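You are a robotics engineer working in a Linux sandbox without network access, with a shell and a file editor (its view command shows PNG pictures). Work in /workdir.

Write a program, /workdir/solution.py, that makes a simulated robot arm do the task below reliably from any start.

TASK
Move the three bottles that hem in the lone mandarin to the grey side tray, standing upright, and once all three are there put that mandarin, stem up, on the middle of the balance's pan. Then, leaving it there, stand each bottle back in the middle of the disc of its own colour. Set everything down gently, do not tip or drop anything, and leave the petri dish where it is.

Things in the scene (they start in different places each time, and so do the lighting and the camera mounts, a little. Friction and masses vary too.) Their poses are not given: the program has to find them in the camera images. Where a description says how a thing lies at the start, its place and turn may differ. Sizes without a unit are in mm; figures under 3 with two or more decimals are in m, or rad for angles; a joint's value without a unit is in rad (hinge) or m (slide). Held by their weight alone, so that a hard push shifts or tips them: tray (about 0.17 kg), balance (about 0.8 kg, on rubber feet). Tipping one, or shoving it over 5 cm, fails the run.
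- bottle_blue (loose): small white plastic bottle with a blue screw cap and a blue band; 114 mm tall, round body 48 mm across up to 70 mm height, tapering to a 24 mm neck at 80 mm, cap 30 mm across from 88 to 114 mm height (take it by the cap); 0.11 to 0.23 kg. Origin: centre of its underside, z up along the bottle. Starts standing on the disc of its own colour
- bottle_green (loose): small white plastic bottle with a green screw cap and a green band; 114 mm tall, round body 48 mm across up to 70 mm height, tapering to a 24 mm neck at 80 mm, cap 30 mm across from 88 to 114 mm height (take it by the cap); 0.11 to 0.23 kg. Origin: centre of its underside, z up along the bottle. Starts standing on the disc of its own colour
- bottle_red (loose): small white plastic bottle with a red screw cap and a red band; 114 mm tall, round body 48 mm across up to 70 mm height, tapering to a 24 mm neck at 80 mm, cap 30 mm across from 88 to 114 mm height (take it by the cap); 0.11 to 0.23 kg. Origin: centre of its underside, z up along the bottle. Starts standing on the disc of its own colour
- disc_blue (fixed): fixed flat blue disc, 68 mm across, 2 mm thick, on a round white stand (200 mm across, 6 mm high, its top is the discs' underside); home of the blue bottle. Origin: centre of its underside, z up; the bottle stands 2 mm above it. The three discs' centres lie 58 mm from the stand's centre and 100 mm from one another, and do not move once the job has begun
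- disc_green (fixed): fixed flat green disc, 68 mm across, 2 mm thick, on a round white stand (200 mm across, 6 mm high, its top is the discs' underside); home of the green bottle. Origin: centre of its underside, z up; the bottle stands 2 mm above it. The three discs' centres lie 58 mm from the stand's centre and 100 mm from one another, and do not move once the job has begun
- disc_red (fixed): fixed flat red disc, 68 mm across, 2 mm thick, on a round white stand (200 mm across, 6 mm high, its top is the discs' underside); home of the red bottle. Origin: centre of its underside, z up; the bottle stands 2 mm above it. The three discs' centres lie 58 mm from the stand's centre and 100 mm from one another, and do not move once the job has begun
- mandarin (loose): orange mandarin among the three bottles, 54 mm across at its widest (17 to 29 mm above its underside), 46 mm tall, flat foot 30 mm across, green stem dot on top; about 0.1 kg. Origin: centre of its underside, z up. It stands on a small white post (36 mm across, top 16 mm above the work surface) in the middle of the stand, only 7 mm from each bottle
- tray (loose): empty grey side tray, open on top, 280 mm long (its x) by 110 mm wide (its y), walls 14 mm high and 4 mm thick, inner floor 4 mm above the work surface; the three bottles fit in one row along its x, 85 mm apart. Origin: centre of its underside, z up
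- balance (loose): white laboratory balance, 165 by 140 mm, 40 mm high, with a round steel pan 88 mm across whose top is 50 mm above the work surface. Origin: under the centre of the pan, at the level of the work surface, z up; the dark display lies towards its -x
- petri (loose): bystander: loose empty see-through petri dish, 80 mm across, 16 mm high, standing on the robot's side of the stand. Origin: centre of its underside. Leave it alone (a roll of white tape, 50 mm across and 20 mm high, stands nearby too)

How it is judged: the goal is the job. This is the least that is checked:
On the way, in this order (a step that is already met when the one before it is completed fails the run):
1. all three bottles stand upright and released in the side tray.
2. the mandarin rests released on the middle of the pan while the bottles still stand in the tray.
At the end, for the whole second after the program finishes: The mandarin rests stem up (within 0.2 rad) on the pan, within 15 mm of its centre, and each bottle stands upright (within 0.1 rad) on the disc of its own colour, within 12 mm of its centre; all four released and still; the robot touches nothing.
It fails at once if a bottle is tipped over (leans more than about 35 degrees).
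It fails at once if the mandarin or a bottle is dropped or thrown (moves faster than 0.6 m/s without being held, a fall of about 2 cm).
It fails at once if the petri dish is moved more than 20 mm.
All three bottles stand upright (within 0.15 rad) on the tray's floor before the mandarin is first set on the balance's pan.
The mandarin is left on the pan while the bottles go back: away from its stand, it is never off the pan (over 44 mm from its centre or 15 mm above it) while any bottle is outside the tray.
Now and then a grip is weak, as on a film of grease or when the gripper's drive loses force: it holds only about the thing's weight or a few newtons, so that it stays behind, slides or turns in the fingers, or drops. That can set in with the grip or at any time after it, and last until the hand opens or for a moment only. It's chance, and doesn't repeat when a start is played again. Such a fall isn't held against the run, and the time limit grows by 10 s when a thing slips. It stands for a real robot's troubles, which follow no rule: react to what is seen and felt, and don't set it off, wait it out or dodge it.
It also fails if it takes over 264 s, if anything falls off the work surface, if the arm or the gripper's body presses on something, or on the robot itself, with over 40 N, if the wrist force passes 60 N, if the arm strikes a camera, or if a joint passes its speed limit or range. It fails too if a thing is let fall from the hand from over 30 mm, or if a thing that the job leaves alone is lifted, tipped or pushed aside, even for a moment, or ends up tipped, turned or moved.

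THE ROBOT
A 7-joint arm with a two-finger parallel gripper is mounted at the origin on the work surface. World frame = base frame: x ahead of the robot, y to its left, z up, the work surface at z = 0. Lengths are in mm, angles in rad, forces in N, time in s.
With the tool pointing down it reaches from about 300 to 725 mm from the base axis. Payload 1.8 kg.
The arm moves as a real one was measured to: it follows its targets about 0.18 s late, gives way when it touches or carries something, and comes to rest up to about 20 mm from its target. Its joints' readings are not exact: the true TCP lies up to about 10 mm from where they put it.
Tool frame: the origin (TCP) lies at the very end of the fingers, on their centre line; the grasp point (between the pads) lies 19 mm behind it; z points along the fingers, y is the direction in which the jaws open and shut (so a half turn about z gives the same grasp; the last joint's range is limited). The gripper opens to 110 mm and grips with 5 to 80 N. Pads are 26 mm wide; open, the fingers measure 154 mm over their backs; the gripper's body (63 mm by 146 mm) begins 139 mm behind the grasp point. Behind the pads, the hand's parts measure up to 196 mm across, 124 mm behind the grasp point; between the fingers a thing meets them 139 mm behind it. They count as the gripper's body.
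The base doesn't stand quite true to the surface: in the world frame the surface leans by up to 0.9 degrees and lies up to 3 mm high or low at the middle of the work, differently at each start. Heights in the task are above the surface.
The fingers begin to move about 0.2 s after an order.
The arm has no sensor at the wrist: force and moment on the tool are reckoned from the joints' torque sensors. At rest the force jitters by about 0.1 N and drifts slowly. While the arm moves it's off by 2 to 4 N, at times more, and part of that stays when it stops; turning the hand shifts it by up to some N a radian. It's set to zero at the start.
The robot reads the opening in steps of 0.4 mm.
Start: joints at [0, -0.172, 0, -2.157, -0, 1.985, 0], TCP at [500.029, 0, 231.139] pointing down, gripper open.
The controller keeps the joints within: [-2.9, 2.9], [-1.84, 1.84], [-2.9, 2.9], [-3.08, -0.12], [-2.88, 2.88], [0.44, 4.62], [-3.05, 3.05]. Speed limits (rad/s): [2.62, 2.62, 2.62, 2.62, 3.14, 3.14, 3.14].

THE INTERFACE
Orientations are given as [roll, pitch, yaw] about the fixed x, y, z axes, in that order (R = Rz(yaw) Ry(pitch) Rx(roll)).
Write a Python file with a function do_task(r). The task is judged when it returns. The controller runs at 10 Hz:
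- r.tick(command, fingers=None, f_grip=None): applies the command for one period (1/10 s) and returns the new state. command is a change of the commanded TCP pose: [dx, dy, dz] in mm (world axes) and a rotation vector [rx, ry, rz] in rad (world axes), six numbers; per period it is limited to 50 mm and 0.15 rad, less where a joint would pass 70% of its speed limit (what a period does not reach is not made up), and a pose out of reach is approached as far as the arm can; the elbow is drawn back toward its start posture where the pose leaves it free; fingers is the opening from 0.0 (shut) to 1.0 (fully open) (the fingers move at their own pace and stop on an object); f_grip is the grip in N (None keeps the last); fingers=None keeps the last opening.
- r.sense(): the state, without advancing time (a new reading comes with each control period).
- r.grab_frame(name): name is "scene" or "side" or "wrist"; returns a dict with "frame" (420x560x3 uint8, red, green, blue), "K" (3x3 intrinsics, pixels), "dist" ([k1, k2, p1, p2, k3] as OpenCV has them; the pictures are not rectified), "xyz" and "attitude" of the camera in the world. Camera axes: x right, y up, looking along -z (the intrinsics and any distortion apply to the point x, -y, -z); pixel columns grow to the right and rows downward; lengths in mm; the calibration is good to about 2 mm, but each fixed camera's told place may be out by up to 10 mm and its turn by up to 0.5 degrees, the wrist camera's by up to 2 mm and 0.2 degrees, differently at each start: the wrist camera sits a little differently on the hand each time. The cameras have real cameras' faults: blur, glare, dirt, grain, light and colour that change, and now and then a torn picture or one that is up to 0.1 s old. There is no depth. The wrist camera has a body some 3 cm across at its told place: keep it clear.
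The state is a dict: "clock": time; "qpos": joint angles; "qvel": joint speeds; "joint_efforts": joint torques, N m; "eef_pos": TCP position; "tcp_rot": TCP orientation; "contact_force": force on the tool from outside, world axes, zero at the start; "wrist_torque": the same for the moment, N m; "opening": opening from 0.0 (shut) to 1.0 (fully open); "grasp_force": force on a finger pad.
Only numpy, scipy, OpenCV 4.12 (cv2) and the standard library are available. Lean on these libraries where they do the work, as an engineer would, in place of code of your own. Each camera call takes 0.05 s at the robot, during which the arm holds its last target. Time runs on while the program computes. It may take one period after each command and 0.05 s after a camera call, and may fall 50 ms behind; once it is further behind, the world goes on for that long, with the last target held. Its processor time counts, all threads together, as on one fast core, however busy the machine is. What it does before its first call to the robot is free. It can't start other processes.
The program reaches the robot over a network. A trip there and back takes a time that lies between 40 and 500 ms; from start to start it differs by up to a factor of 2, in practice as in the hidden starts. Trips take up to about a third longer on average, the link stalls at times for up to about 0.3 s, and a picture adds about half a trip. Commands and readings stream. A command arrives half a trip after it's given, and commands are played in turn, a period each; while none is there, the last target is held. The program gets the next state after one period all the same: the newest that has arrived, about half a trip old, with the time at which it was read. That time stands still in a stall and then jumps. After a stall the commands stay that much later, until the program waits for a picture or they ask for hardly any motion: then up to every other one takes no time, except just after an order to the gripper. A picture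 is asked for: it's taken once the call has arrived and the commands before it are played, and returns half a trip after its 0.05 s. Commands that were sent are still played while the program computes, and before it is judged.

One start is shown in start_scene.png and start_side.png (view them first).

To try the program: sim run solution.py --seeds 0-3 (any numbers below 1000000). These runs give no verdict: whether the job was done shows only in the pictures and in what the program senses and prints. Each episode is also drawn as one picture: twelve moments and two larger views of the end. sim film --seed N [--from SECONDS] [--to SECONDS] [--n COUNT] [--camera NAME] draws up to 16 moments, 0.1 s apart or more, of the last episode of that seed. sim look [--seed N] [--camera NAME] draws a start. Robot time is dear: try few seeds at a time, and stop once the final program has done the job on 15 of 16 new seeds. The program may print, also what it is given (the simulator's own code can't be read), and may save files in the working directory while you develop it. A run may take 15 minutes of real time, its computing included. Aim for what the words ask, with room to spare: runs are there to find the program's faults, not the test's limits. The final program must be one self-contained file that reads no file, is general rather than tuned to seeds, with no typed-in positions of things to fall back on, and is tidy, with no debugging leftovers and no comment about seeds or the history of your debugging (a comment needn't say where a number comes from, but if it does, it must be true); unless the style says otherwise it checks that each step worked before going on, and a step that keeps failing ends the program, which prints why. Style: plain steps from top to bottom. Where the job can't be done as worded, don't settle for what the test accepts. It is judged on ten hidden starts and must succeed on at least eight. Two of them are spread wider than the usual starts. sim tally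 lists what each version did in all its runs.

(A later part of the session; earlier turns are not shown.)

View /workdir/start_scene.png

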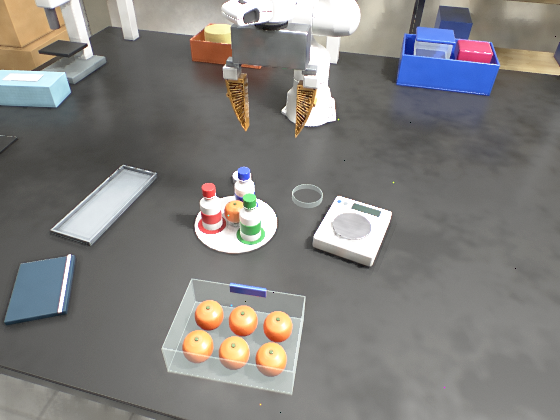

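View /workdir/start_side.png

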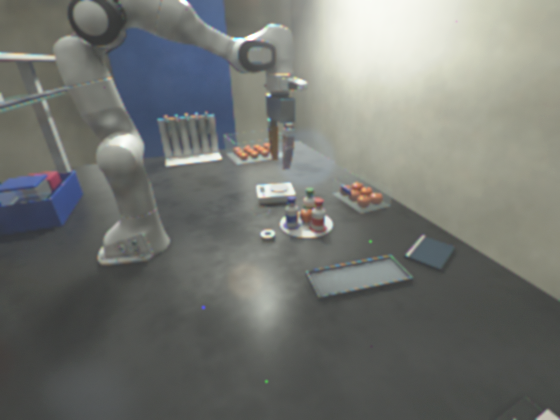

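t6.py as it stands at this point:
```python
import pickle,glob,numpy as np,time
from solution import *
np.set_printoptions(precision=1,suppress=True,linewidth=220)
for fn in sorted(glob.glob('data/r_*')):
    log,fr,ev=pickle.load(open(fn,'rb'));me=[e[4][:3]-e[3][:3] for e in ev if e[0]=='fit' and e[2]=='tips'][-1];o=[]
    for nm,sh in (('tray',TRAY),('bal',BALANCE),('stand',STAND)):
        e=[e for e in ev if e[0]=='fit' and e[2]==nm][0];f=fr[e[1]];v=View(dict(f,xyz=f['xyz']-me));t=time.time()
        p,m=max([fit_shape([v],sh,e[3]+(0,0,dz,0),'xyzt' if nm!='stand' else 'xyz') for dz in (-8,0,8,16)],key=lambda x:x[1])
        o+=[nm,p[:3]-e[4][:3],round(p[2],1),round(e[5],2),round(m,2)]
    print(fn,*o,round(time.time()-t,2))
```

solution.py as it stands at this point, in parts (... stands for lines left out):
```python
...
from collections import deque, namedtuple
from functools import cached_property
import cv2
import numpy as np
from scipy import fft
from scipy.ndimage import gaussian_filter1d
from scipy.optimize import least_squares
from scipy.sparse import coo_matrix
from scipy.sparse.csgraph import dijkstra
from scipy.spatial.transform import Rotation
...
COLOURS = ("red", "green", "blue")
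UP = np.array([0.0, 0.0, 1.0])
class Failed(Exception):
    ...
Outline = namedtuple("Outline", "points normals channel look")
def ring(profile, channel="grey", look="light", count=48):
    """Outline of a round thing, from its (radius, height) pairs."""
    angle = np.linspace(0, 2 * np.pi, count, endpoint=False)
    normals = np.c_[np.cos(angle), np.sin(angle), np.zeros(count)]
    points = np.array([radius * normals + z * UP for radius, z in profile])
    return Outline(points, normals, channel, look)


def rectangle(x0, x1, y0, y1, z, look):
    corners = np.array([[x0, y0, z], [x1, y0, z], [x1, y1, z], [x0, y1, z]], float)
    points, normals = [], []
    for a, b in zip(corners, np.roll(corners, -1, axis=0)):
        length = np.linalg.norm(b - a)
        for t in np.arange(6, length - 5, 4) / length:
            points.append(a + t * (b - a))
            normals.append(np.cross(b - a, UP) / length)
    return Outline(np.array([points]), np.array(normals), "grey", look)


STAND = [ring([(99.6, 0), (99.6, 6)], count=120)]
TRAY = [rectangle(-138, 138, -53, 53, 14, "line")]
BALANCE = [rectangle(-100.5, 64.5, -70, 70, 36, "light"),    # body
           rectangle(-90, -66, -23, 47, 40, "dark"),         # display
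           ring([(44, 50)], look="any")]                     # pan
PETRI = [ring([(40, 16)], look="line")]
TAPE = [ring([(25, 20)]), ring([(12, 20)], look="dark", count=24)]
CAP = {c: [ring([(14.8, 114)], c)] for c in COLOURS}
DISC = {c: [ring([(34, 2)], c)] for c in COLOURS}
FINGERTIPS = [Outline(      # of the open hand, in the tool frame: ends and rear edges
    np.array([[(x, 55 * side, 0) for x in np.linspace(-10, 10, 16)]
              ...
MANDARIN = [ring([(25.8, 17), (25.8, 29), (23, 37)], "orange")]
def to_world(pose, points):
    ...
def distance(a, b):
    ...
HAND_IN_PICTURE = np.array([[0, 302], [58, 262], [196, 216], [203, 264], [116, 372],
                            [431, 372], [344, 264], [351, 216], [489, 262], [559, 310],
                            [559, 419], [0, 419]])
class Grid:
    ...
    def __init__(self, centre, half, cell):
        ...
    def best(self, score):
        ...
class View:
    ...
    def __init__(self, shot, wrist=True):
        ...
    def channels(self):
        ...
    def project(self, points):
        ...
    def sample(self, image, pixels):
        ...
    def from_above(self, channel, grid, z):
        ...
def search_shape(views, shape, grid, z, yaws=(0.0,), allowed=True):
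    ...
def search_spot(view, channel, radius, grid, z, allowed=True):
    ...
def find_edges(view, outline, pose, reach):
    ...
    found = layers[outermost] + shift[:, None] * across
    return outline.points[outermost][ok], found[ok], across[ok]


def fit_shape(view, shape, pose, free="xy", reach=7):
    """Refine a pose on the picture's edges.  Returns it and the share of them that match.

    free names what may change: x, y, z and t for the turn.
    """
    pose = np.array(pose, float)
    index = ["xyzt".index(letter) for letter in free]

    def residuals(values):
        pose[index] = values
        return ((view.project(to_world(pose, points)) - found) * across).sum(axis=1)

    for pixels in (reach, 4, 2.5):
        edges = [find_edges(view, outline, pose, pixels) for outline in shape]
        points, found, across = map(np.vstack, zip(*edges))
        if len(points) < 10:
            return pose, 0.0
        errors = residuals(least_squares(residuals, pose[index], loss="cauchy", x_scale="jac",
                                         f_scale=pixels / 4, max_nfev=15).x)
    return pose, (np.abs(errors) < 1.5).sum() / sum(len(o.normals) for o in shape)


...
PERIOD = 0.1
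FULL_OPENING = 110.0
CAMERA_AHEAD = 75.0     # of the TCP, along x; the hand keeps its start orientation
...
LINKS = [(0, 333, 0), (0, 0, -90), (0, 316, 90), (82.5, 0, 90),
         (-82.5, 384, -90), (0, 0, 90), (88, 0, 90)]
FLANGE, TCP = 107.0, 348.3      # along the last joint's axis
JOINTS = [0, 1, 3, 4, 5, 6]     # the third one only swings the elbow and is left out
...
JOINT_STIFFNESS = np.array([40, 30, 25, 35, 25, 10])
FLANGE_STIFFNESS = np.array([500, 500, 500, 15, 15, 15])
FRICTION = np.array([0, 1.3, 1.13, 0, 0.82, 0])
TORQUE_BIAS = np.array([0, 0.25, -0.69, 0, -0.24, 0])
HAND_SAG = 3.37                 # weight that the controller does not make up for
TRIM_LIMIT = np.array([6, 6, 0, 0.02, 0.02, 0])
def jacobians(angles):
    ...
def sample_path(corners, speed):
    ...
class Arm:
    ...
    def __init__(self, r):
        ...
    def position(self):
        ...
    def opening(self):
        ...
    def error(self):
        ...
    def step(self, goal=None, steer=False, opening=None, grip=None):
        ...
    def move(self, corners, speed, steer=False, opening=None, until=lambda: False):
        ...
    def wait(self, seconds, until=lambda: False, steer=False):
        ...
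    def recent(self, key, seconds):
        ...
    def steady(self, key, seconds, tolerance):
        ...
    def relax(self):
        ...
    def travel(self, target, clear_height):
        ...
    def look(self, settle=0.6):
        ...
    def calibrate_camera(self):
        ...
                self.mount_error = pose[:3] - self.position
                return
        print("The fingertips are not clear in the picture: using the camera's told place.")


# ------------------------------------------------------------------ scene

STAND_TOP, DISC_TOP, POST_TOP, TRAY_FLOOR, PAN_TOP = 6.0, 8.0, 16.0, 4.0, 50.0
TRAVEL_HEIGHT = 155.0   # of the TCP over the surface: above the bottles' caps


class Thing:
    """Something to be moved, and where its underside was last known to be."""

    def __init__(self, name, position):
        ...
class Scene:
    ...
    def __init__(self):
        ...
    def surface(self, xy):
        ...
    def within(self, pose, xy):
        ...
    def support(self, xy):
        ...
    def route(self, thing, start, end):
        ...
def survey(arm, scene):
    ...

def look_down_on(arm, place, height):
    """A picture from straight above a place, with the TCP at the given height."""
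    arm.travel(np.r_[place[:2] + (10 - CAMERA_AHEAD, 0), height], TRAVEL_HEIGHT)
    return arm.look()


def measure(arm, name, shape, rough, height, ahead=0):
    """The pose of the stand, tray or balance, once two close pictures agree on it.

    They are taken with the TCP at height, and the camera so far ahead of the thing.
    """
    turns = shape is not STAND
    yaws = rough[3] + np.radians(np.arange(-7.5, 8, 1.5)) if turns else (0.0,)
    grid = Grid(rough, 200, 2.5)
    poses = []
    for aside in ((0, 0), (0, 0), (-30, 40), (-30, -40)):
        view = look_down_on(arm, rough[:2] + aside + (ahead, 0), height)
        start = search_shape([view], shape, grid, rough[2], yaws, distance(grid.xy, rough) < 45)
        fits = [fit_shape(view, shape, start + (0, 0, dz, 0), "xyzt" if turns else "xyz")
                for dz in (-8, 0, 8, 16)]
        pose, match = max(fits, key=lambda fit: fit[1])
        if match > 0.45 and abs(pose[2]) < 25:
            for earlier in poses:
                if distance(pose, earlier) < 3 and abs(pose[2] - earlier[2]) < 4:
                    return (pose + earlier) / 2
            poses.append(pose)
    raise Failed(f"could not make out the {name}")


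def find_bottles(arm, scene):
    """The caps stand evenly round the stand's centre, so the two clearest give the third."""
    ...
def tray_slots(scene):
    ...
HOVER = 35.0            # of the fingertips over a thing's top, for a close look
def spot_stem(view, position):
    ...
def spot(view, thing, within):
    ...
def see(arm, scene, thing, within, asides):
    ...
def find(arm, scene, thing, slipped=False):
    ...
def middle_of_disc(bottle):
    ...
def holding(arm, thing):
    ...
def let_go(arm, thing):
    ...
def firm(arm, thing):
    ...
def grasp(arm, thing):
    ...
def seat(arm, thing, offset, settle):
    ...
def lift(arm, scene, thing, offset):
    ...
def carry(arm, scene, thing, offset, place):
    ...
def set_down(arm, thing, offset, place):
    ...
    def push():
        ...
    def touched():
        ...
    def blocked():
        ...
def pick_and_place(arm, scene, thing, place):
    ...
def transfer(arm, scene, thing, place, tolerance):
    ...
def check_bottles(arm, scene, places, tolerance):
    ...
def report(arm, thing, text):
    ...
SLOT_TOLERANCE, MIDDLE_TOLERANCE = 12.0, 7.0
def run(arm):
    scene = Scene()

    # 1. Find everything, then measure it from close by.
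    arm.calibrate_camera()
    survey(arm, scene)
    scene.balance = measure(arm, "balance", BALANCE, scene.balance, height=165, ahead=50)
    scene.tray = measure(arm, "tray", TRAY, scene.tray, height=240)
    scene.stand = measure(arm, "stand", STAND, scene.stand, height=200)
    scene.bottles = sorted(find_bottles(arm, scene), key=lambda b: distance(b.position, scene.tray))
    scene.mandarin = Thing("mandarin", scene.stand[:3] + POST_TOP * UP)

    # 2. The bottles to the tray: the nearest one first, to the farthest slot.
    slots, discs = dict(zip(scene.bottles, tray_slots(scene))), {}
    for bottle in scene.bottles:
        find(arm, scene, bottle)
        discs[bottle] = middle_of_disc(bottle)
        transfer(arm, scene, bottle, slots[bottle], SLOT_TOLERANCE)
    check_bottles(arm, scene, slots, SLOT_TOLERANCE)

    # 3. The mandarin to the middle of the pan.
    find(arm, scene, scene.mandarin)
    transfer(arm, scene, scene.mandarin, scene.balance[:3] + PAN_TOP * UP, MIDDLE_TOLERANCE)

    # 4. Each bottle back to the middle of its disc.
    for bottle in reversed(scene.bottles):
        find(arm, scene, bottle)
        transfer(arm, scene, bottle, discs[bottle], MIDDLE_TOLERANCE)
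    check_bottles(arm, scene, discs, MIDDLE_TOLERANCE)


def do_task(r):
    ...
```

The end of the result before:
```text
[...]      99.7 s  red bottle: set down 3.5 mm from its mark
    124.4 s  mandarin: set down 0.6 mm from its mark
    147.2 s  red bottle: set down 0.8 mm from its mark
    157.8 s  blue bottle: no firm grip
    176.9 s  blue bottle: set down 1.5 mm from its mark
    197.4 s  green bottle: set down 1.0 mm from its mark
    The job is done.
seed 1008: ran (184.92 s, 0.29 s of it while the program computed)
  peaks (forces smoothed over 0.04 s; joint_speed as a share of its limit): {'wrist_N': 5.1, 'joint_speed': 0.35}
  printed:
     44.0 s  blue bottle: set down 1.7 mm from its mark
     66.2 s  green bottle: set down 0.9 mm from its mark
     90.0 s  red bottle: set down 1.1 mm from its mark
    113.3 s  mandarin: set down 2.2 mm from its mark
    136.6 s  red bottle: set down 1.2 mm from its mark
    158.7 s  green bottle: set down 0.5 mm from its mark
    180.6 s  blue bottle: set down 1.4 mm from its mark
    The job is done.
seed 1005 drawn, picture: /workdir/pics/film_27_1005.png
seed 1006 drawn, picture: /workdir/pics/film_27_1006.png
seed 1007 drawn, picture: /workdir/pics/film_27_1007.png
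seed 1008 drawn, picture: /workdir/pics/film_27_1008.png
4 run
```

```bash
cd /workdir && python3 -c "
import cv2,numpy as np
ims=[cv2.imread(f'pics/film_27_{s}.png') for s in range(1005,1009)]
cv2.imwrite('m.png',np.vstack([i[675:] for i in ims]))"
```

View /workdir/m.png

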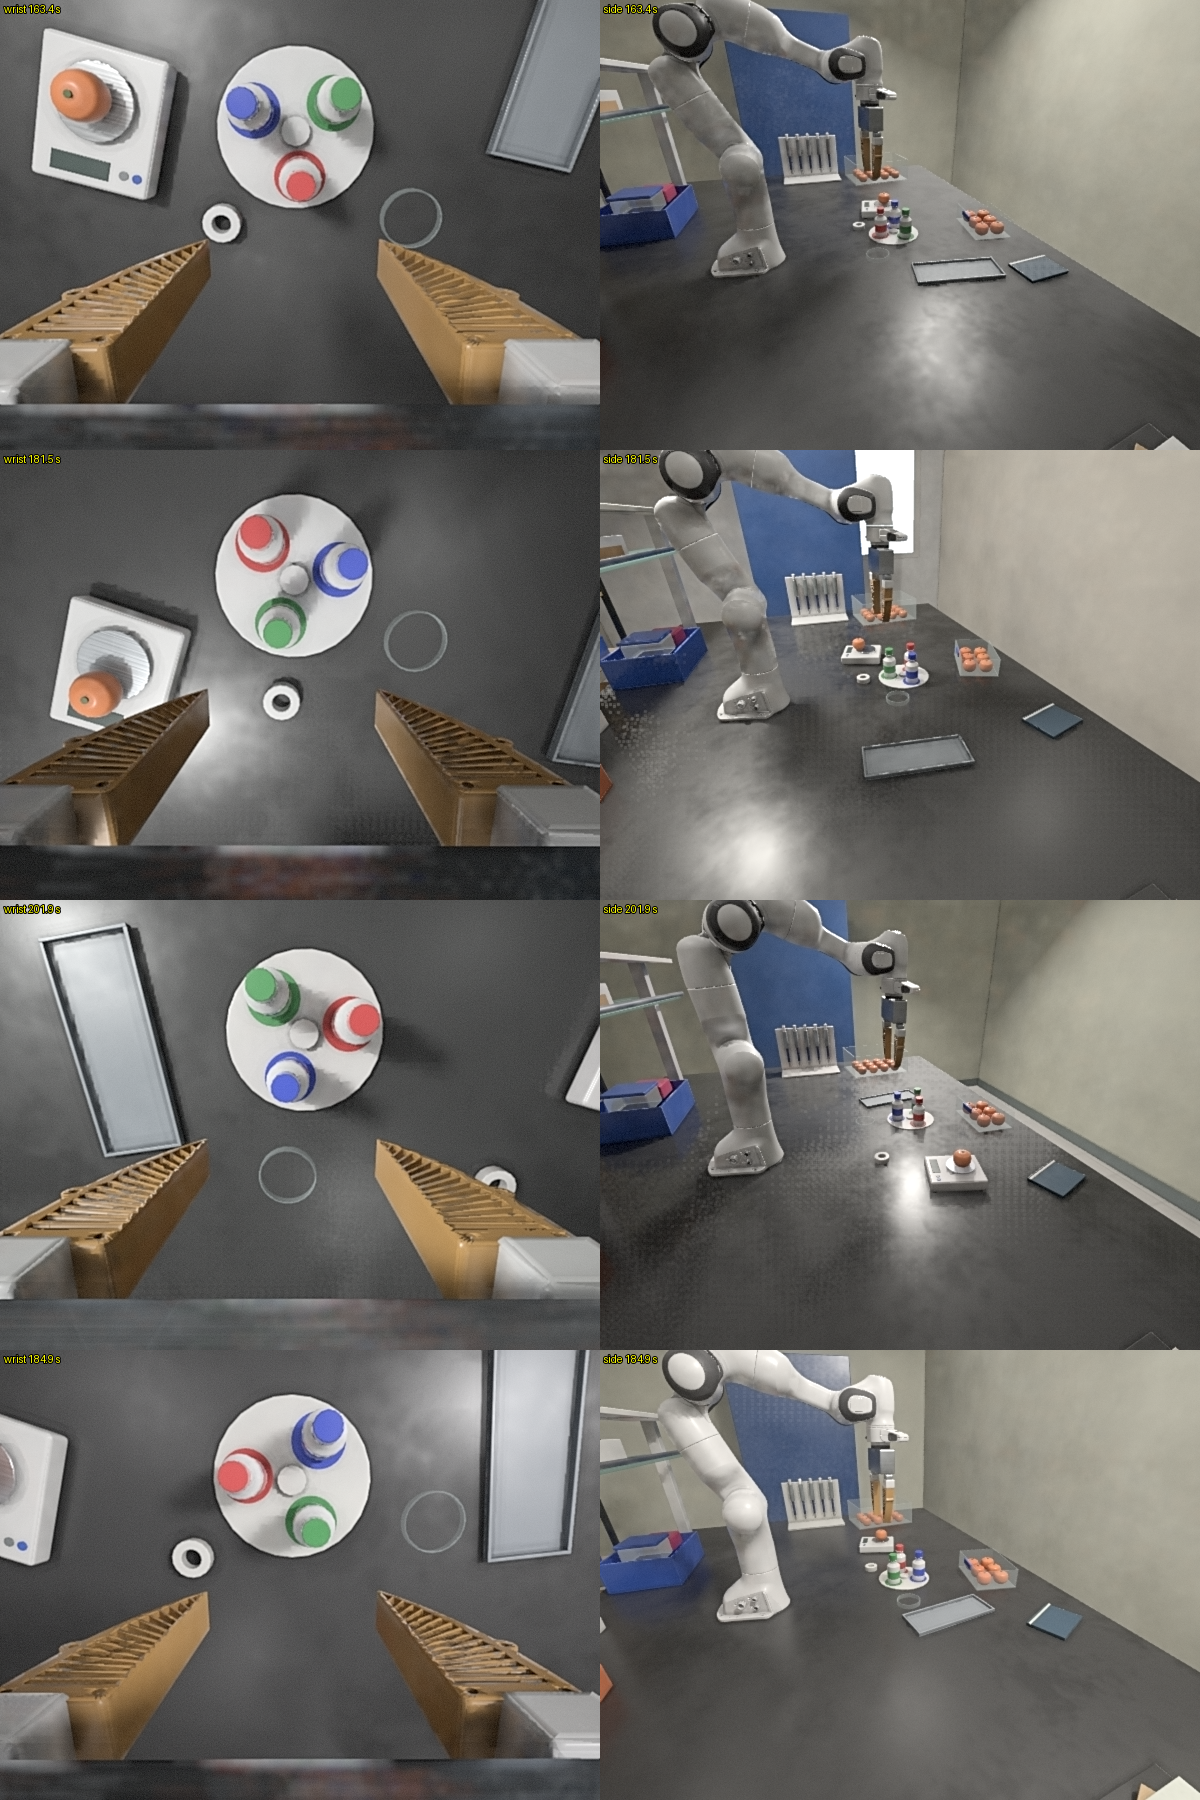

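```bash
cd /workdir && sim film --seed 1006 --from 1 --to 20 --n 16 --camera wrist; sim film --seed 1006 --from 98 --to 113 --n 16 --camera wrist; cat wrap.py; ls data | head -50
```

```text
picture: /workdir/pics/part_3_1006.png
picture: /workdir/pics/part_4_1006.png


# ---- development recorder
import pickle, sys, traceback, os
_inner = do_task
class _Rec:
    def __init__(s, r): s.r=r; s.log=[]; s.fr=[]; s.ev=[]; s.arm=None
    def _who(s):
        f=sys._getframe(2); n=[]
        while f is not None and f.f_code.co_name not in ('run','do_task'):
            n.append(f.f_code.co_name); f=f.f_back
        return '/'.join(reversed([k for k in n if k not in ('step','transfer','move_bottles','pick_and_place','w')]))
    def tick(s,c,fingers=None,f_grip=None):
        st=s.r.tick(c,fingers=fingers,f_grip=f_grip); l=sys._getframe(1).f_locals
        s.log.append((s._who(),np.array(l['goal']),np.array(l['target']),fingers,st)); return st
    def sense(s): return s.r.sense()
    def grab_frame(s,n):
        f=s.r.grab_frame(n); s.fr.append(dict(f,name=n,who=s._who(),state=s.r.sense(),i=len(s.log))); return f
def do_task(r):
    rec=_Rec(r); g=globals()
    def spy(name):
        fn=g[name]
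        def w(*a,**k):
            o=fn(*a,**k)
            if name=='fit_shape':
                sh=a[1]; nm=[n for n,v in dict(stand=STAND,tray=TRAY,bal=BALANCE,mand=MANDARIN,**{'cap_'+c:CAP[c] for c in COLOURS},**{'disc_'+c:DISC[c] for c in COLOURS}).items() if v is sh]
                rec.ev.append(('fit',len(rec.fr)-1,nm[0] if nm else 'tips',np.array(a[2]),o[0].copy(),o[1]))
            elif name=='search_spot': rec.ev.append(('spot',len(rec.fr)-1,a[1],o))
            elif name=='survey': rec.ev.append(('survey',0,pickle.loads(pickle.dumps({k:v for k,v in vars(a[1]).items()}))))
            else: rec.ev.append((name,len(rec.fr)-1,o))
            return o
        g[name]=w
    for n in ('fit_shape','search_spot','survey','seat'): spy(n)
    try: _inner(rec)
    finally:
        tag=int(rec.fr[1]['xyz'][0]*1000)%100000 if len(rec.fr)>1 else 0
        k=0
        while os.path.exists(f'data/r_{tag}_{k}.pkl'): k+=1
        pickle.dump((rec.log,rec.fr,rec.ev),open(f'data/r_{tag}_{k}.pkl','wb')); print(f'rec r_{tag}_{k}')
p2_6.pkl
p2_67780.pkl
p2_73766.pkl
probe_20128414.pkl
probe_20128520.pkl
r_53922_0.pkl
r_56208_0.pkl
r_59202_0.pkl
r_60944_0.pkl
r_60998_0.pkl
r_67780_0.pkl
r_6_0.pkl
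r_71261_0.pkl
r_73246_0.pkl
r_73246_1.pkl
r_74882_0.pkl
r_76839_0.pkl
r_82495_0.pkl
r_82495_1.pkl
```

View /workdir/pics/part_3_1006.png

View /workdir/pics/part_4_1006.png

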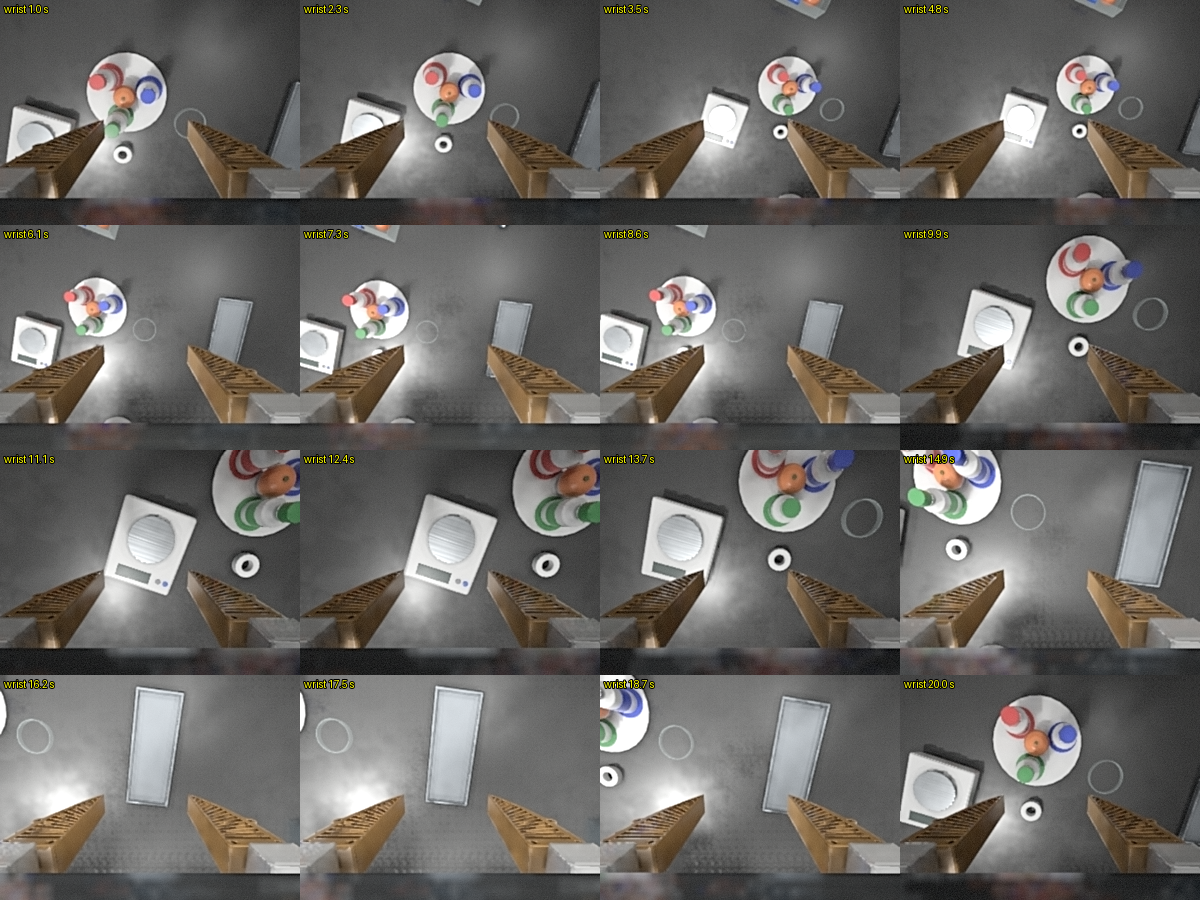

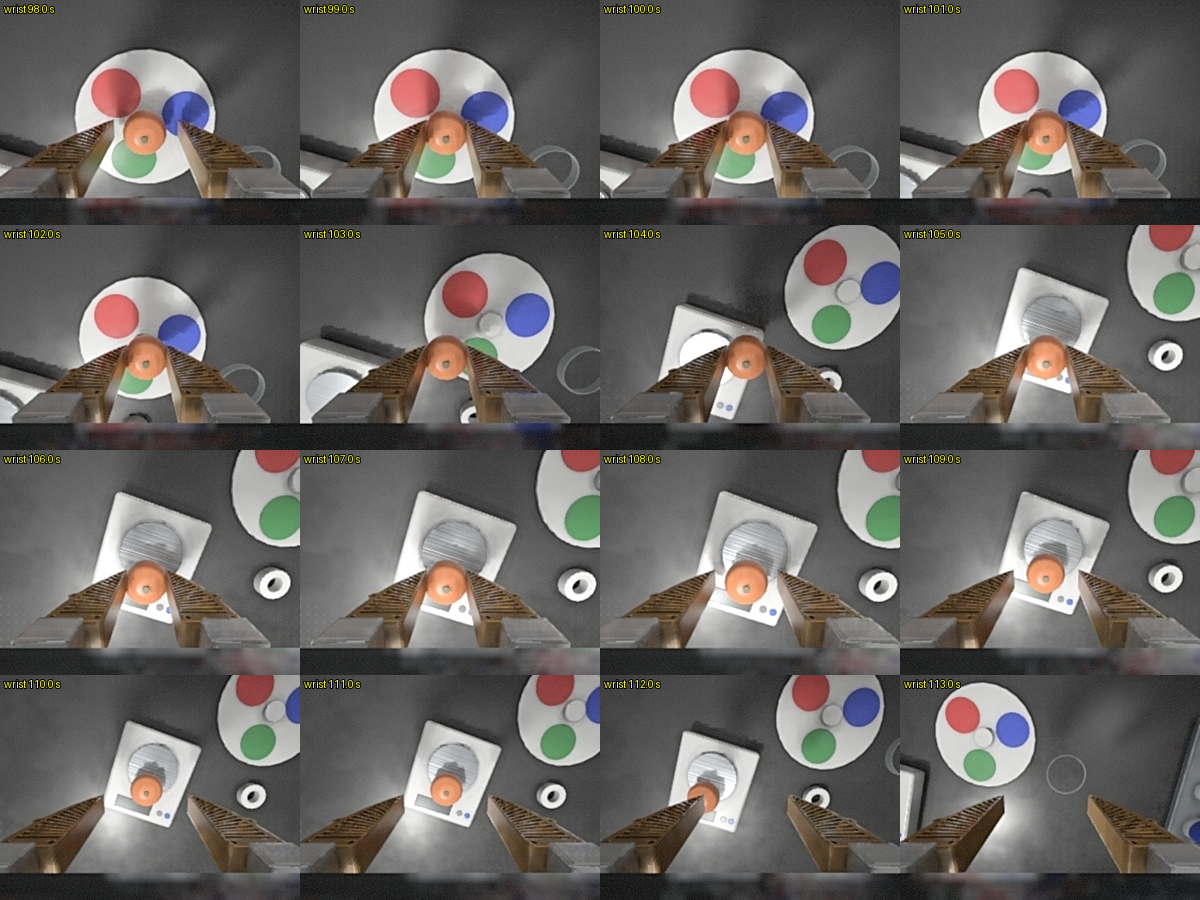

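```bash
cd /workdir && cp solution.py v6.py && cat > t6.py <<'E'
import pickle,glob,numpy as np,cv2
from solution import *
np.set_printoptions(precision=2,suppress=True)
def parts(view,shape,pose):
    out=[]
    for o in shape:
        p,f,a=find_edges(view,o,pose,2.5)
        e=((view.project(to_world(pose,p))-f)*a).sum(1) if len(p) else np.array([])
        out.append((np.abs(e)<1.5).sum()/len(o.normals))
    return np.array(out)
t=TRAY[0]; side=np.abs(t.normals[:,1])>.5
T2=[t._replace(points=t.points[:,m],normals=t.normals[m]) for m in (side,~side)]
for f in sorted(glob.glob('data/r_*.pkl')):
    log,fr,ev=pickle.load(open(f,'rb'))
    best={}
    for e in ev:
        if e[0]=='fit' and e[2] in('bal','tray') and fr[e[1]]['name']=='wrist':
            k=(e[1],e[2])
            if k not in best or e[5]>best[k][5]: best[k]=e
    for (i,n),e in best.items():
        v=View(fr[i]); sh=BALANCE if n=='bal' else T2
        pose,m=fit_shape(v,sh,e[4],'xyzt')
        s=f'{f[5:-4]} {i} {n} {pose} {m:.2f} {parts(v,sh,pose)}'
        if n=='bal':
            q=np.r_[to_world(pose,np.array([-36.,0,0])),pose[3]+np.pi]
            q,m=fit_shape(v,sh,q,'xyzt'); s+=f' flipped {m:.2f} {parts(v,sh,q)}'
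        else:
            q=np.r_[to_world(pose,np.array([-30.,0,0])),pose[3]]
            q,m=fit_shape(v,sh,q,'xyzt'); s+=f' shifted {m:.2f} {parts(v,sh,q)}'
        print(s)
E
python3 t6.py
```

```text
r_53922_0 4 bal [509.42 263.1   -0.42   0.17] 0.93 [0.99 1.   0.69] flipped 0.64 [0.99 0.05 0.1 ]
r_53922_0 5 bal [509.39 263.08  -0.56   0.17] 0.93 [0.99 1.   0.69] flipped 0.65 [0.99 0.05 0.1 ]
r_53922_0 6 tray [ 466.12 -304.51    4.81   -0.19] 0.90 [0.99 0.65] shifted 0.71 [0.95 0.02]
r_53922_0 7 tray [ 466.08 -304.52    4.85   -0.19] 0.90 [0.99 0.62] shifted 0.31 [0. 0.]
r_56208_0 4 bal [ 468.86 -284.01    1.96   -0.1 ] 0.95 [1.   1.   0.75] flipped 0.65 [1.   0.03 0.08]
r_56208_0 5 bal [ 468.89 -284.03    1.98   -0.1 ] 0.96 [1.   1.   0.79] flipped 0.66 [1.   0.03 0.12]
r_56208_0 6 tray [624.2  240.18   7.79   0.04] 0.87 [1.  0.5] shifted 0.29 [0.37 0.  ]
r_56208_0 7 tray [624.27 240.21   7.88   0.04] 0.87 [1.  0.5] shifted 0.00 [0. 0.]
r_59202_0 4 bal [550.36 378.04   3.83  -0.08] 0.90 [0.97 1.   0.62] flipped 0.63 [0.97 0.03 0.12]
r_59202_0 5 bal [550.32 378.07   3.38  -0.08] 0.89 [0.97 1.   0.54] flipped 0.63 [0.97 0.03 0.12]
r_59202_0 6 tray [ 480.32 -242.2     8.55   -0.22] 0.92 [0.99 0.73] shifted 0.62 [0.31 0.  ]
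r_59202_0 7 tray [ 480.27 -242.23    8.52   -0.22] 0.91 [0.99 0.71] shifted 0.42 [0.79 0.02]
r_60944_0 4 bal [ 499.7  -391.71    6.16    0.01] 0.79 [1.   0.61 0.31] flipped 0.64 [1.   0.   0.06]
r_60944_0 5 tray [569.57 230.82   9.31  -0.03] 0.95 [1.   0.77] shifted 0.27 [0. 0.]
r_60998_0 4 bal [445.76 212.99   7.66   0.08] 0.90 [1.   0.95 0.52] flipped 0.64 [1.   0.   0.08]
r_60998_0 5 bal [445.79 213.     7.43   0.08] 0.91 [1.   1.   0.54] flipped 0.65 [1.  0.  0.1]
r_60998_0 6 tray [ 494.71 -377.15   13.24   -0.17] 0.91 [0.99 0.67] shifted 0.92 [0.99 0.67]
r_60998_0 7 tray [ 494.73 -377.16   13.23   -0.17] 0.91 [0.99 0.67] shifted 0.27 [0. 0.]
r_67780_0 4 bal [ 573.89 -299.09    3.49   -0.21] 0.80 [1.   0.61 0.38] flipped 0.64 [1.   0.   0.08]
r_67780_0 5 tray [492.84 365.25   9.38  -0.15] 0.92 [1.   0.69] shifted 0.07 [0.   0.25]
r_6_0 4 bal [ 476.18 -352.67    3.88    0.24] 0.90 [1.   0.55 0.83] flipped 0.64 [1.   0.03 0.04]
r_6_0 5 tray [522.07 321.38   3.66  -0.05] 1.00 [1. 1.] shifted 0.00 [0. 0.]
r_71261_0 4 bal [535.48 292.92   5.78   0.14] 0.94 [1.   0.89 0.79] flipped 0.66 [1.   0.05 0.1 ]
r_71261_0 5 bal [535.44 292.89   5.81   0.14] 0.93 [1.   0.82 0.77] flipped 0.65 [1.   0.03 0.1 ]
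r_71261_0 6 tray [ 439.11 -319.16    3.06   -0.13] 1.00 [1. 1.] shifted 0.60 [0.19 0.  ]
r_71261_0 7 tray [ 439.   -319.15    3.06   -0.13] 1.00 [1. 1.] shifted 0.46 [0.63 0.  ]
r_73246_0 4 bal [ 414.04 -323.44    1.23    0.06] 0.96 [1.   1.   0.81] flipped 0.66 [1.   0.05 0.1 ]
r_73246_0 5 bal [ 414.17 -323.49    1.1     0.06] 0.97 [1.   1.   0.88] flipped 0.66 [1.   0.05 0.12]
r_73246_0 6 tray [523.88 316.7   10.54  -0.03] 1.00 [1. 1.] shifted 0.00 [0. 0.]
r_73246_0 7 tray [523.91 316.71  10.5   -0.03] 1.00 [1. 1.] shifted 0.00 [0. 0.]
r_73246_1 4 bal [ 414.42 -321.99    1.4     0.06] 0.96 [0.99 1.   0.81] flipped 0.66 [0.99 0.05 0.17]
r_73246_1 5 bal [ 414.45 -321.99    1.4     0.06] 0.94 [0.99 1.   0.77] flipped 0.66 [0.99 0.03 0.19]
r_73246_1 6 tray [524.18 316.1   10.45  -0.03] 1.00 [1. 1.] shifted 0.00 [0. 0.]
r_73246_1 7 tray [524.19 316.11  10.53  -0.03] 1.00 [1. 1.] shifted 0.00 [0. 0.]
r_74882_0 4 bal [ 610.   -353.49    4.27   -0.31] 0.96 [1.   1.   0.81] flipped 0.67 [1.   0.03 0.17]
r_74882_0 5 bal [ 609.94 -353.47    4.43   -0.31] 0.96 [1.   1.   0.79] flipped 0.66 [0.99 0.03 0.15]
r_74882_0 6 tray [472.39 362.99   4.19  -0.13] 0.97 [1.   0.88] shifted 0.50 [0.37 0.  ]
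r_74882_0 7 tray [472.4  363.01   4.18  -0.13] 0.97 [1.   0.88] shifted 0.37 [0.69 0.02]
r_76839_0 4 bal [ 589.04 -397.25   -0.52    0.2 ] 0.97 [1.   1.   0.81] flipped 0.65 [1.  0.  0.1]
r_76839_0 5 tray [536.54 339.36   7.32  -0.02] 1.00 [1. 1.] shifted 0.00 [0. 0.]
r_82495_0 4 bal [465.35 279.09   4.19  -0.25] 0.90 [0.97 1.   0.58] flipped 0.64 [0.97 0.05 0.15]
r_82495_0 5 bal [465.34 279.09   4.16  -0.25] 0.91 [0.97 1.   0.67] flipped 0.64 [0.97 0.05 0.12]
r_82495_0 6 tray [ 641.99 -275.03    4.13   -0.05] 1.00 [1. 1.] shifted 0.00 [0. 0.]
r_82495_0 7 tray [ 641.95 -275.      4.03   -0.05] 1.00 [1. 1.] shifted 0.00 [0. 0.]
r_82495_1 4 bal [465.17 278.93   3.83  -0.25] 0.90 [0.97 1.   0.6 ] flipped 0.64 [0.97 0.03 0.12]
r_82495_1 5 bal [465.2  278.93   4.11  -0.25] 0.92 [0.98 1.   0.71] flipped 0.64 [0.98 0.03 0.12]
r_82495_1 6 tray [ 642.24 -275.06    4.08   -0.05] 0.96 [1.   0.83] shifted 0.00 [0. 0.]
r_82495_1 7 tray [ 642.2  -275.05    4.13   -0.05] 0.98 [1.   0.92] shifted 0.00 [0. 0.]
```

```bash
cd /workdir && python3 - <<'E'
s=open('solution.py').read()
def rep(a,b):
    global s
    assert s.count(a)==1,a
    s=s.replace(a,b)
rep('''def rectangle(x0, x1, y0, y1, z, look):
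    corners = np.array([[x0, y0, z], [x1, y0, z], [x1, y1, z], [x0, y1, z]], float)
    points, normals = [], []
    for a, b in zip(corners, np.roll(corners, -1, axis=0)):
''','''def rectangle(x0, x1, y0, y1, z, look, sides=(0, 1, 2, 3)):
    """Outline of a level rectangle; its even sides run along x, its odd ones along y."""
    corners = np.array([[x0, y0, z], [x1, y0, z], [x1, y1, z], [x0, y1, z]], float)
    points, normals = [], []
    for side in sides:
        a, b = corners[side], corners[(side + 1) % 4]
''')
rep('''TRAY = [rectangle(-138, 138, -53, 53, 14, "line")]''',
'''TRAY = [rectangle(-138, 138, -53, 53, 14, "line", sides) for sides in ((0, 2), (1, 3))]''')
rep('''    free names what may change: x, y, z and t for the turn.
''','''    free names what may change: x, y, z and t for the turn.  Each outline counts alike
    in the share, since the small ones are what tells a wrong pose from the right one.
''')
rep('''    return pose, (np.abs(errors) < 1.5).sum() / sum(len(o.normals) for o in shape)
''','''    shares = np.concatenate([np.full(len(e[0]), 1 / len(o.normals)) for e, o in zip(edges, shape)])
    return pose, shares[np.abs(errors) < 1.5].sum() / len(shape)
''')
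rep('''STAND_TOP, DISC_TOP, POST_TOP, TRAY_FLOOR, PAN_TOP = 6.0, 8.0, 16.0, 4.0, 50.0''',
'''DISC_TOP, POST_TOP, TRAY_FLOOR, PAN_TOP = 8.0, 16.0, 4.0, 50.0''')
rep('''def measure(arm, name, shape, rough, height, ahead=0):
    """The pose of the stand, tray or balance, once two close pictures agree on it.

    They are taken with the TCP at height, and the camera so far ahead of the thing.
    """
    turns = shape is not STAND
    yaws = rough[3] + np.radians(np.arange(-7.5, 8, 1.5)) if turns else (0.0,)
    grid = Grid(rough, 200, 2.5)
    poses = []
    for aside in ((0, 0), (0, 0), (-30, 40), (-30, -40)):
        view = look_down_on(arm, rough[:2] + aside + (ahead, 0), height)
        start = search_shape([view], shape, grid, rough[2], yaws, distance(grid.xy, rough) < 45)
        fits = [fit_shape(view, shape, start + (0, 0, dz, 0), "xyzt" if turns else "xyz")
                for dz in (-8, 0, 8, 16)]
        pose, match = max(fits, key=lambda fit: fit[1])
        if match > 0.45 and abs(pose[2]) < 25:
            for earlier in poses:
                if distance(pose, earlier) < 3 and abs(pose[2] - earlier[2]) < 4:
                    return (pose + earlier) / 2
''','''def measure(arm, name, shape, rough, height, ahead=0, turns=()):
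    """The pose of the stand, tray or balance, once two close pictures agree on it.

    They are taken with the TCP at height, and the camera so far ahead of the thing.
    turns are the angles, in degrees, by which the rough pose may be out (none if round).
    """
    fans = [rough[3] + np.radians(turn + np.arange(-7.5, 8, 1.5)) for turn in turns] or [(0.0,)]
    grid = Grid(rough, 220, 2.5)
    near = distance(grid.xy, rough) < 65
    poses = []
    for aside in ((0, 0), (0, 0), (-30, 40), (-30, -40), (30, 40), (30, -40)):
        view = look_down_on(arm, rough[:2] + aside + (ahead, 0), height)
        starts = [search_shape([view], shape, grid, rough[2], yaws, near) for yaws in fans]
        fits = [fit_shape(view, shape, start + (0, 0, dz, 0), "xyzt" if turns else "xyz")
                for start in starts for dz in (-8, 0, 8, 16)]
        pose, match = max(fits, key=lambda fit: fit[1])
        if match > 0.55 and abs(pose[2]) < 25:
            for earlier in poses:
                if np.all(np.abs(pose - earlier) < (3, 3, 4, 0.05)):
                    return (pose + earlier) / 2
''')
rep('''    scene.balance = measure(arm, "balance", BALANCE, scene.balance, height=165, ahead=50)
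    scene.tray = measure(arm, "tray", TRAY, scene.tray, height=240)
''','''    scene.balance = measure(arm, "balance", BALANCE, scene.balance, height=165, ahead=50,
                            turns=(0, 90, 180, 270))
    scene.tray = measure(arm, "tray", TRAY, scene.tray, height=240, turns=(0,))
''')
open('solution.py','w').write(s)
E
cat > t7.py <<'E'
import pickle,glob,time,numpy as np,cv2
import solution as S
from solution import *
np.set_printoptions(precision=2,suppress=True)
rng=np.random.default_rng(0)
fs=S.fit_shape; ms=[]
def spy(*a,**k):
    o=fs(*a,**k); ms.append(o[1]); return o
S.fit_shape=spy
for f in sorted(glob.glob('data/r_*.pkl')):
    log,fr,ev=pickle.load(open(f,'rb'))
    best={}
    for e in ev:
        if e[0]=='fit' and e[2] in('bal','tray','stand') and fr[e[1]]['name']=='wrist':
            k=e[2]
            if k not in best or e[5]>best[k][5]: best[k]=e
    out=f[5:-4]
    for n,e in best.items():
        v=View(fr[e[1]]); S.look_down_on=lambda *a:v
        true=e[4]; out+=f'\n   {n}:'
        if n=='bal':
            c=to_world(true,np.array([-18.,0,0])); roughs=[np.r_[to_world(np.r_[c,true[3]+k*np.pi/2],np.array([18.,0,0]))[:2],0,true[3]+k*np.pi/2] for k in range(4)]
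            kw=dict(turns=(0,90,180,270)); sh=BALANCE
        elif n=='tray':
            roughs=[np.r_[to_world(true,np.array([d,0.,0]))[:2],0,true[3]] for d in (0,-45,45,-85,85)]; kw=dict(turns=(0,)); sh=TRAY
        else:
            roughs=[np.r_[true[:2]+d,0,0] for d in (0,30)]; kw={}; sh=STAND
        for r in roughs:
            r=r+np.r_[rng.uniform(-8,8,2),0,rng.uniform(-.05,.05)*(n!='stand')]; ms.clear(); t=time.process_time()
            try: p=measure(None,n,sh,r,0,**kw); out+=f' d={distance(p,true):.1f}/z{p[2]-true[2]:.1f}/m{max(ms):.2f}'
            except Failed: out+=f' FAIL/m{max(ms):.2f}'
        out+=f'  {time.process_time()-t:.2f}s'
    print(out)
E
OMP_NUM_THREADS=1 python3 t7.py
```

```text
r_53922_0
   bal: d=0.9/z0.0/m0.90 d=0.9/z-0.0/m0.90 d=0.9/z-0.0/m0.90 d=0.9/z-0.0/m0.90  0.41s
   tray: d=0.9/z-0.0/m0.82 d=0.9/z0.0/m0.82 d=0.9/z-0.0/m0.82 d=0.9/z-0.1/m0.83 d=0.9/z-0.1/m0.82  0.09s
   stand: d=0.9/z-0.0/m0.92 d=0.9/z-0.0/m0.92  0.05s
r_56208_0
   bal: d=1.9/z-0.0/m0.93 d=1.9/z-0.0/m0.93 d=1.9/z0.0/m0.93 d=1.9/z-0.0/m0.93  0.36s
   tray: d=1.9/z-0.0/m0.75 d=1.9/z0.1/m0.75 d=1.9/z0.1/m0.75 FAIL/m0.22 FAIL/m0.25  0.21s
   stand: d=1.9/z-0.0/m0.93 d=1.9/z0.0/m0.93  0.05s
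r_59202_0
   bal: d=0.8/z0.0/m0.86 d=0.8/z0.0/m0.86 d=0.8/z0.0/m0.86 d=0.8/z0.0/m0.86  0.38s
   tray: d=0.8/z-0.0/m0.86 d=0.8/z-0.0/m0.86 d=0.8/z-0.0/m0.86 d=0.8/z-0.0/m0.87 FAIL/m0.41  0.28s
   stand: d=0.8/z0.0/m0.95 d=0.8/z0.0/m0.95  0.05s
r_60944_0
   bal: d=0.6/z-0.0/m0.64 d=0.6/z0.0/m0.64 d=0.6/z0.0/m0.64 d=0.6/z-0.0/m0.64  0.36s
   tray: d=0.6/z0.1/m0.95 d=0.6/z0.0/m0.94 d=0.6/z-0.0/m0.93 FAIL/m0.00 FAIL/m0.41  0.25s
   stand: d=0.6/z0.0/m0.94 d=0.6/z0.0/m0.94  0.05s
r_60998_0
   bal: d=0.5/z0.0/m0.85 d=0.5/z0.0/m0.85 d=0.5/z0.0/m0.85 d=0.5/z0.0/m0.85  0.39s
   tray: d=0.5/z-0.1/m0.84 d=0.5/z0.0/m0.83 d=0.5/z-0.0/m0.83 d=0.5/z-0.1/m0.85 d=0.1/z1.4/m0.74  0.10s
   stand: d=0.5/z0.1/m0.95 d=0.5/z0.0/m0.95  0.06s
r_67780_0
   bal: d=2.6/z-0.0/m0.66 d=2.6/z0.0/m0.66 d=2.6/z0.0/m0.66 d=2.6/z-0.0/m0.66  0.34s
   tray: d=2.6/z-0.0/m0.84 d=2.6/z0.0/m0.84 d=2.6/z-0.0/m0.84 FAIL/m0.23 FAIL/m0.09  0.25s
   stand: d=2.6/z-0.0/m0.93 d=2.6/z0.0/m0.93  0.05s
r_6_0
   bal: d=0.7/z-0.0/m0.81 d=0.7/z0.0/m0.81 d=0.7/z0.0/m0.82 d=0.7/z0.0/m0.81  0.39s
   tray: d=0.7/z0.0/m1.00 d=0.7/z0.0/m1.00 d=0.7/z0.0/m1.00 FAIL/m0.20 d=0.7/z-0.0/m1.00  0.08s
   stand: d=0.7/z0.0/m0.95 d=0.7/z0.0/m0.95  0.05s
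r_71261_0
   bal: d=1.8/z-0.0/m0.91 d=1.8/z0.0/m0.91 d=1.8/z-0.0/m0.91 d=1.8/z0.0/m0.91  0.36s
   tray: d=1.8/z-0.0/m1.00 d=1.8/z-0.0/m1.00 d=1.8/z-0.0/m1.00 d=1.8/z-0.0/m1.00 d=1.8/z0.0/m1.00  0.10s
   stand: d=1.8/z-0.0/m0.95 d=1.8/z0.0/m0.95  0.05s
r_73246_0
   bal: d=1.7/z0.0/m0.96 d=1.7/z0.0/m0.96 d=1.7/z-0.0/m0.96 d=1.7/z0.0/m0.96  0.37s
   tray: d=1.7/z0.0/m1.00 d=1.7/z0.0/m1.00 d=1.7/z0.0/m1.00 d=1.7/z-0.1/m1.00 FAIL/m0.00  0.17s
   stand: d=1.7/z0.0/m0.95 d=1.7/z0.0/m0.96  0.05s
r_73246_1
   bal: d=1.7/z0.0/m0.94 d=1.7/z0.0/m0.94 d=1.7/z0.0/m0.94 d=1.7/z-0.0/m0.94  0.38s
   tray: d=0.8/z6.8/m1.00 d=0.8/z6.7/m1.00 d=0.8/z6.8/m1.00 d=0.8/z8.1/m1.00 FAIL/m0.00  0.18s
   stand: d=1.7/z-0.0/m0.95 d=1.7/z0.1/m0.96  0.05s
r_74882_0
   bal: d=1.6/z0.0/m0.94 d=1.6/z0.0/m0.94 d=1.6/z0.0/m0.94 d=1.6/z0.0/m0.94  0.40s
   tray: d=1.6/z-0.0/m0.94 d=1.6/z-0.0/m0.94 d=1.6/z-0.0/m0.94 FAIL/m0.38 d=1.6/z-0.0/m0.94  0.10s
   stand: d=1.6/z0.0/m0.93 d=1.6/z0.0/m0.93  0.05s
r_76839_0
   bal: d=1.1/z0.0/m0.94 d=1.1/z0.0/m0.94 d=1.1/z-0.0/m0.94 d=1.1/z0.0/m0.94  0.38s
   tray: d=1.1/z-0.0/m1.00 d=1.1/z0.0/m1.00 d=1.1/z-0.0/m1.00 d=1.1/z-0.0/m1.00 FAIL/m0.11  0.21s
   stand: d=1.1/z0.0/m0.99 d=1.1/z0.0/m0.99  0.05s
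r_82495_0
   bal: d=1.3/z-0.0/m0.88 d=1.3/z0.0/m0.88 d=1.3/z0.0/m0.88 d=1.3/z0.0/m0.88  0.38s
   tray: d=1.3/z-0.0/m1.00 d=1.3/z-0.0/m1.00 d=1.3/z0.0/m1.00 d=1.3/z0.0/m1.00 FAIL/m0.00  0.18s
   stand: d=1.3/z-0.0/m0.94 d=1.3/z0.0/m0.94  0.05s
r_82495_1
   bal: d=1.3/z0.0/m0.89 d=1.3/z0.0/m0.89 d=1.3/z0.0/m0.89 d=1.3/z-0.0/m0.89  0.38s
   tray: d=1.3/z-0.0/m0.96 d=1.3/z0.0/m0.96 d=1.3/z-0.0/m0.96 FAIL/m0.00 FAIL/m0.00  0.18s
   stand: d=1.3/z-0.0/m0.94 d=1.3/z-0.0/m0.94  0.05s
```

```bash
cd /workdir && cat > t8.py <<'E'
import pickle,glob,time,numpy as np,cv2
import solution as S, v6
from solution import *
np.set_printoptions(precision=1,suppress=True)
for f in sorted(glob.glob('data/r_*.pkl')):
    log,fr,ev=pickle.load(open(f,'rb'))
    best={}; zs={}
    for e in ev:
        if e[0]=='fit' and e[2] in('bal','tray','stand') and fr[e[1]]['name']=='wrist':
            zs[e[2]]=e[4][2]
            if e[2]=='tray' and (e[1] not in best or e[5]>best[e[1]][5]): best[e[1]]=e
    for i,e in best.items():
        v=View(fr[i]); r=np.r_[e[4][:2],0,e[4][3]]; g=Grid(r,220,2.5)
        st=search_shape([v],TRAY,g,0,r[3]+np.radians(np.arange(-7.5,8,1.5)),distance(g.xy,r)<65)
        a=[fit_shape(v,TRAY,st+(0,0,dz,0),'xyzt') for dz in (-8,0,8,16)]
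        b=[v6.fit_shape(v,v6.TRAY,st+(0,0,dz,0),'xyzt') for dz in (-8,0,8,16)]
        print(f[5:-4],i,'new',' '.join(f'{p[2]:5.1f}/{m:.2f}' for p,m in a),'| old',' '.join(f'{p[2]:5.1f}/{m:.2f}' for p,m in b), f"| bal {zs['bal']:.1f} stand {zs['stand']:.1f} rec {e[4][2]:.1f}")
E
OMP_NUM_THREADS=1 python3 t8.py
```

```text
r_53922_0 6 new   4.8/0.82   4.8/0.82   4.8/0.82   4.8/0.82 | old   4.8/0.90   4.8/0.90   4.8/0.90   4.8/0.90 | bal -0.6 stand 4.0 rec 4.8
r_53922_0 7 new   4.9/0.82   4.8/0.82   4.8/0.82   4.8/0.81 | old   4.9/0.90   4.8/0.90   4.8/0.90   4.8/0.90 | bal -0.6 stand 4.0 rec 4.9
r_56208_0 6 new   7.8/0.75   7.8/0.75   8.1/0.75   7.9/0.75 | old   7.8/0.87   7.8/0.87   8.1/0.87   7.9/0.87 | bal 2.0 stand 8.0 rec 7.8
r_56208_0 7 new   7.9/0.75   7.9/0.75   7.9/0.75   7.9/0.75 | old   7.9/0.87   7.9/0.87   7.9/0.87   7.9/0.87 | bal 2.0 stand 8.0 rec 7.9
r_59202_0 6 new   8.5/0.86   8.4/0.88   6.2/0.75   8.6/0.86 | old   8.5/0.92   8.4/0.93   6.2/0.87   8.6/0.92 | bal 3.4 stand 7.3 rec 8.5
r_59202_0 7 new   8.5/0.85   8.4/0.88   6.3/0.75   8.5/0.85 | old   8.5/0.91   8.4/0.93   6.3/0.87   8.5/0.91 | bal 3.4 stand 7.3 rec 8.5
r_60944_0 5 new   9.4/0.93   9.5/0.96   9.3/0.90   9.3/0.90 | old   9.4/0.96   9.5/0.98   9.3/0.95   9.3/0.95 | bal 6.2 stand 9.6 rec 9.4
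r_60998_0 6 new  13.3/0.83  13.2/0.83  13.2/0.83  12.7/0.87 | old  13.3/0.91  13.2/0.91  13.2/0.91  12.7/0.93 | bal 7.4 stand 10.3 rec 13.3
r_60998_0 7 new  13.2/0.83  13.2/0.83  13.2/0.83  12.7/0.87 | old  13.2/0.91  13.2/0.91  13.2/0.91  12.7/0.93 | bal 7.4 stand 10.3 rec 13.2
r_67780_0 5 new   9.4/0.84   9.4/0.84   9.4/0.84   9.4/0.84 | old   9.4/0.92   9.4/0.92   9.4/0.92   9.4/0.92 | bal 3.5 stand 9.2 rec 9.4
r_6_0 5 new   3.7/1.00   3.7/1.00   3.7/1.00   3.7/1.00 | old   3.7/1.00   3.7/1.00   3.7/1.00   3.7/1.00 | bal 3.9 stand 4.7 rec 3.7
r_71261_0 6 new   3.1/1.00   3.1/1.00   3.1/1.00   3.1/1.00 | old   3.1/1.00   3.1/1.00   3.1/1.00   3.1/1.00 | bal 5.8 stand 3.4 rec 3.1
r_71261_0 7 new   3.1/1.00   3.1/1.00   3.1/1.00   3.1/1.00 | old   3.1/1.00   3.1/1.00   3.1/1.00   3.1/1.00 | bal 5.8 stand 3.4 rec 3.1
r_73246_0 6 new  10.5/1.00  10.5/1.00  10.5/1.00  10.4/1.00 | old  10.5/1.00  10.5/1.00  10.5/1.00  10.4/1.00 | bal 1.1 stand 8.8 rec 10.5
r_73246_0 7 new  10.5/1.00  10.5/1.00  10.5/1.00  10.4/1.00 | old  10.5/1.00  10.5/1.00  10.5/1.00  10.4/1.00 | bal 1.1 stand 8.8 rec 10.5
r_73246_1 6 new  10.5/1.00  10.4/1.00  10.4/1.00  10.5/1.00 | old  10.5/1.00  10.4/1.00  10.4/1.00  10.5/1.00 | bal 1.4 stand 8.8 rec 3.4
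r_73246_1 7 new  10.5/1.00  10.5/1.00  10.5/1.00  10.5/1.00 | old  10.5/1.00  10.5/1.00  10.5/1.00  10.5/1.00 | bal 1.4 stand 8.8 rec 3.8
r_74882_0 6 new   4.2/0.94   4.2/0.94   4.2/0.94   4.2/0.94 | old   4.2/0.97   4.2/0.97   4.2/0.97   4.2/0.97 | bal 4.4 stand 4.7 rec 4.2
r_74882_0 7 new   4.2/0.94   4.2/0.94   4.2/0.94   4.2/0.94 | old   4.2/0.97   4.2/0.97   4.2/0.97   4.2/0.97 | bal 4.4 stand 4.7 rec 4.2
r_76839_0 5 new   7.3/1.00   7.3/1.00   7.3/1.00   7.3/1.00 | old   7.3/1.00   7.3/1.00   7.3/1.00   7.3/1.00 | bal -0.5 stand 3.4 rec 7.3
r_82495_0 6 new   4.1/1.00   4.1/1.00   4.1/1.00   4.1/1.00 | old   4.1/1.00   4.1/1.00   4.1/1.00   4.1/1.00 | bal 4.2 stand 4.8 rec 4.1
r_82495_0 7 new   4.0/1.00   4.0/1.00   4.0/1.00   4.0/1.00 | old   4.0/1.00   4.0/1.00   4.0/1.00   4.0/1.00 | bal 4.2 stand 4.8 rec 4.0
r_82495_1 6 new   4.1/0.93   4.0/1.00   4.1/0.93   4.1/0.93 | old   4.1/0.96   4.0/1.00   4.1/0.96   4.1/0.96 | bal 4.1 stand 4.6 rec 4.1
r_82495_1 7 new   4.1/0.96   3.4/1.00   4.2/0.96   4.1/0.96 | old   4.1/0.98   3.4/1.00   4.2/0.98   4.1/0.98 | bal 4.1 stand 4.6 rec 4.2
```

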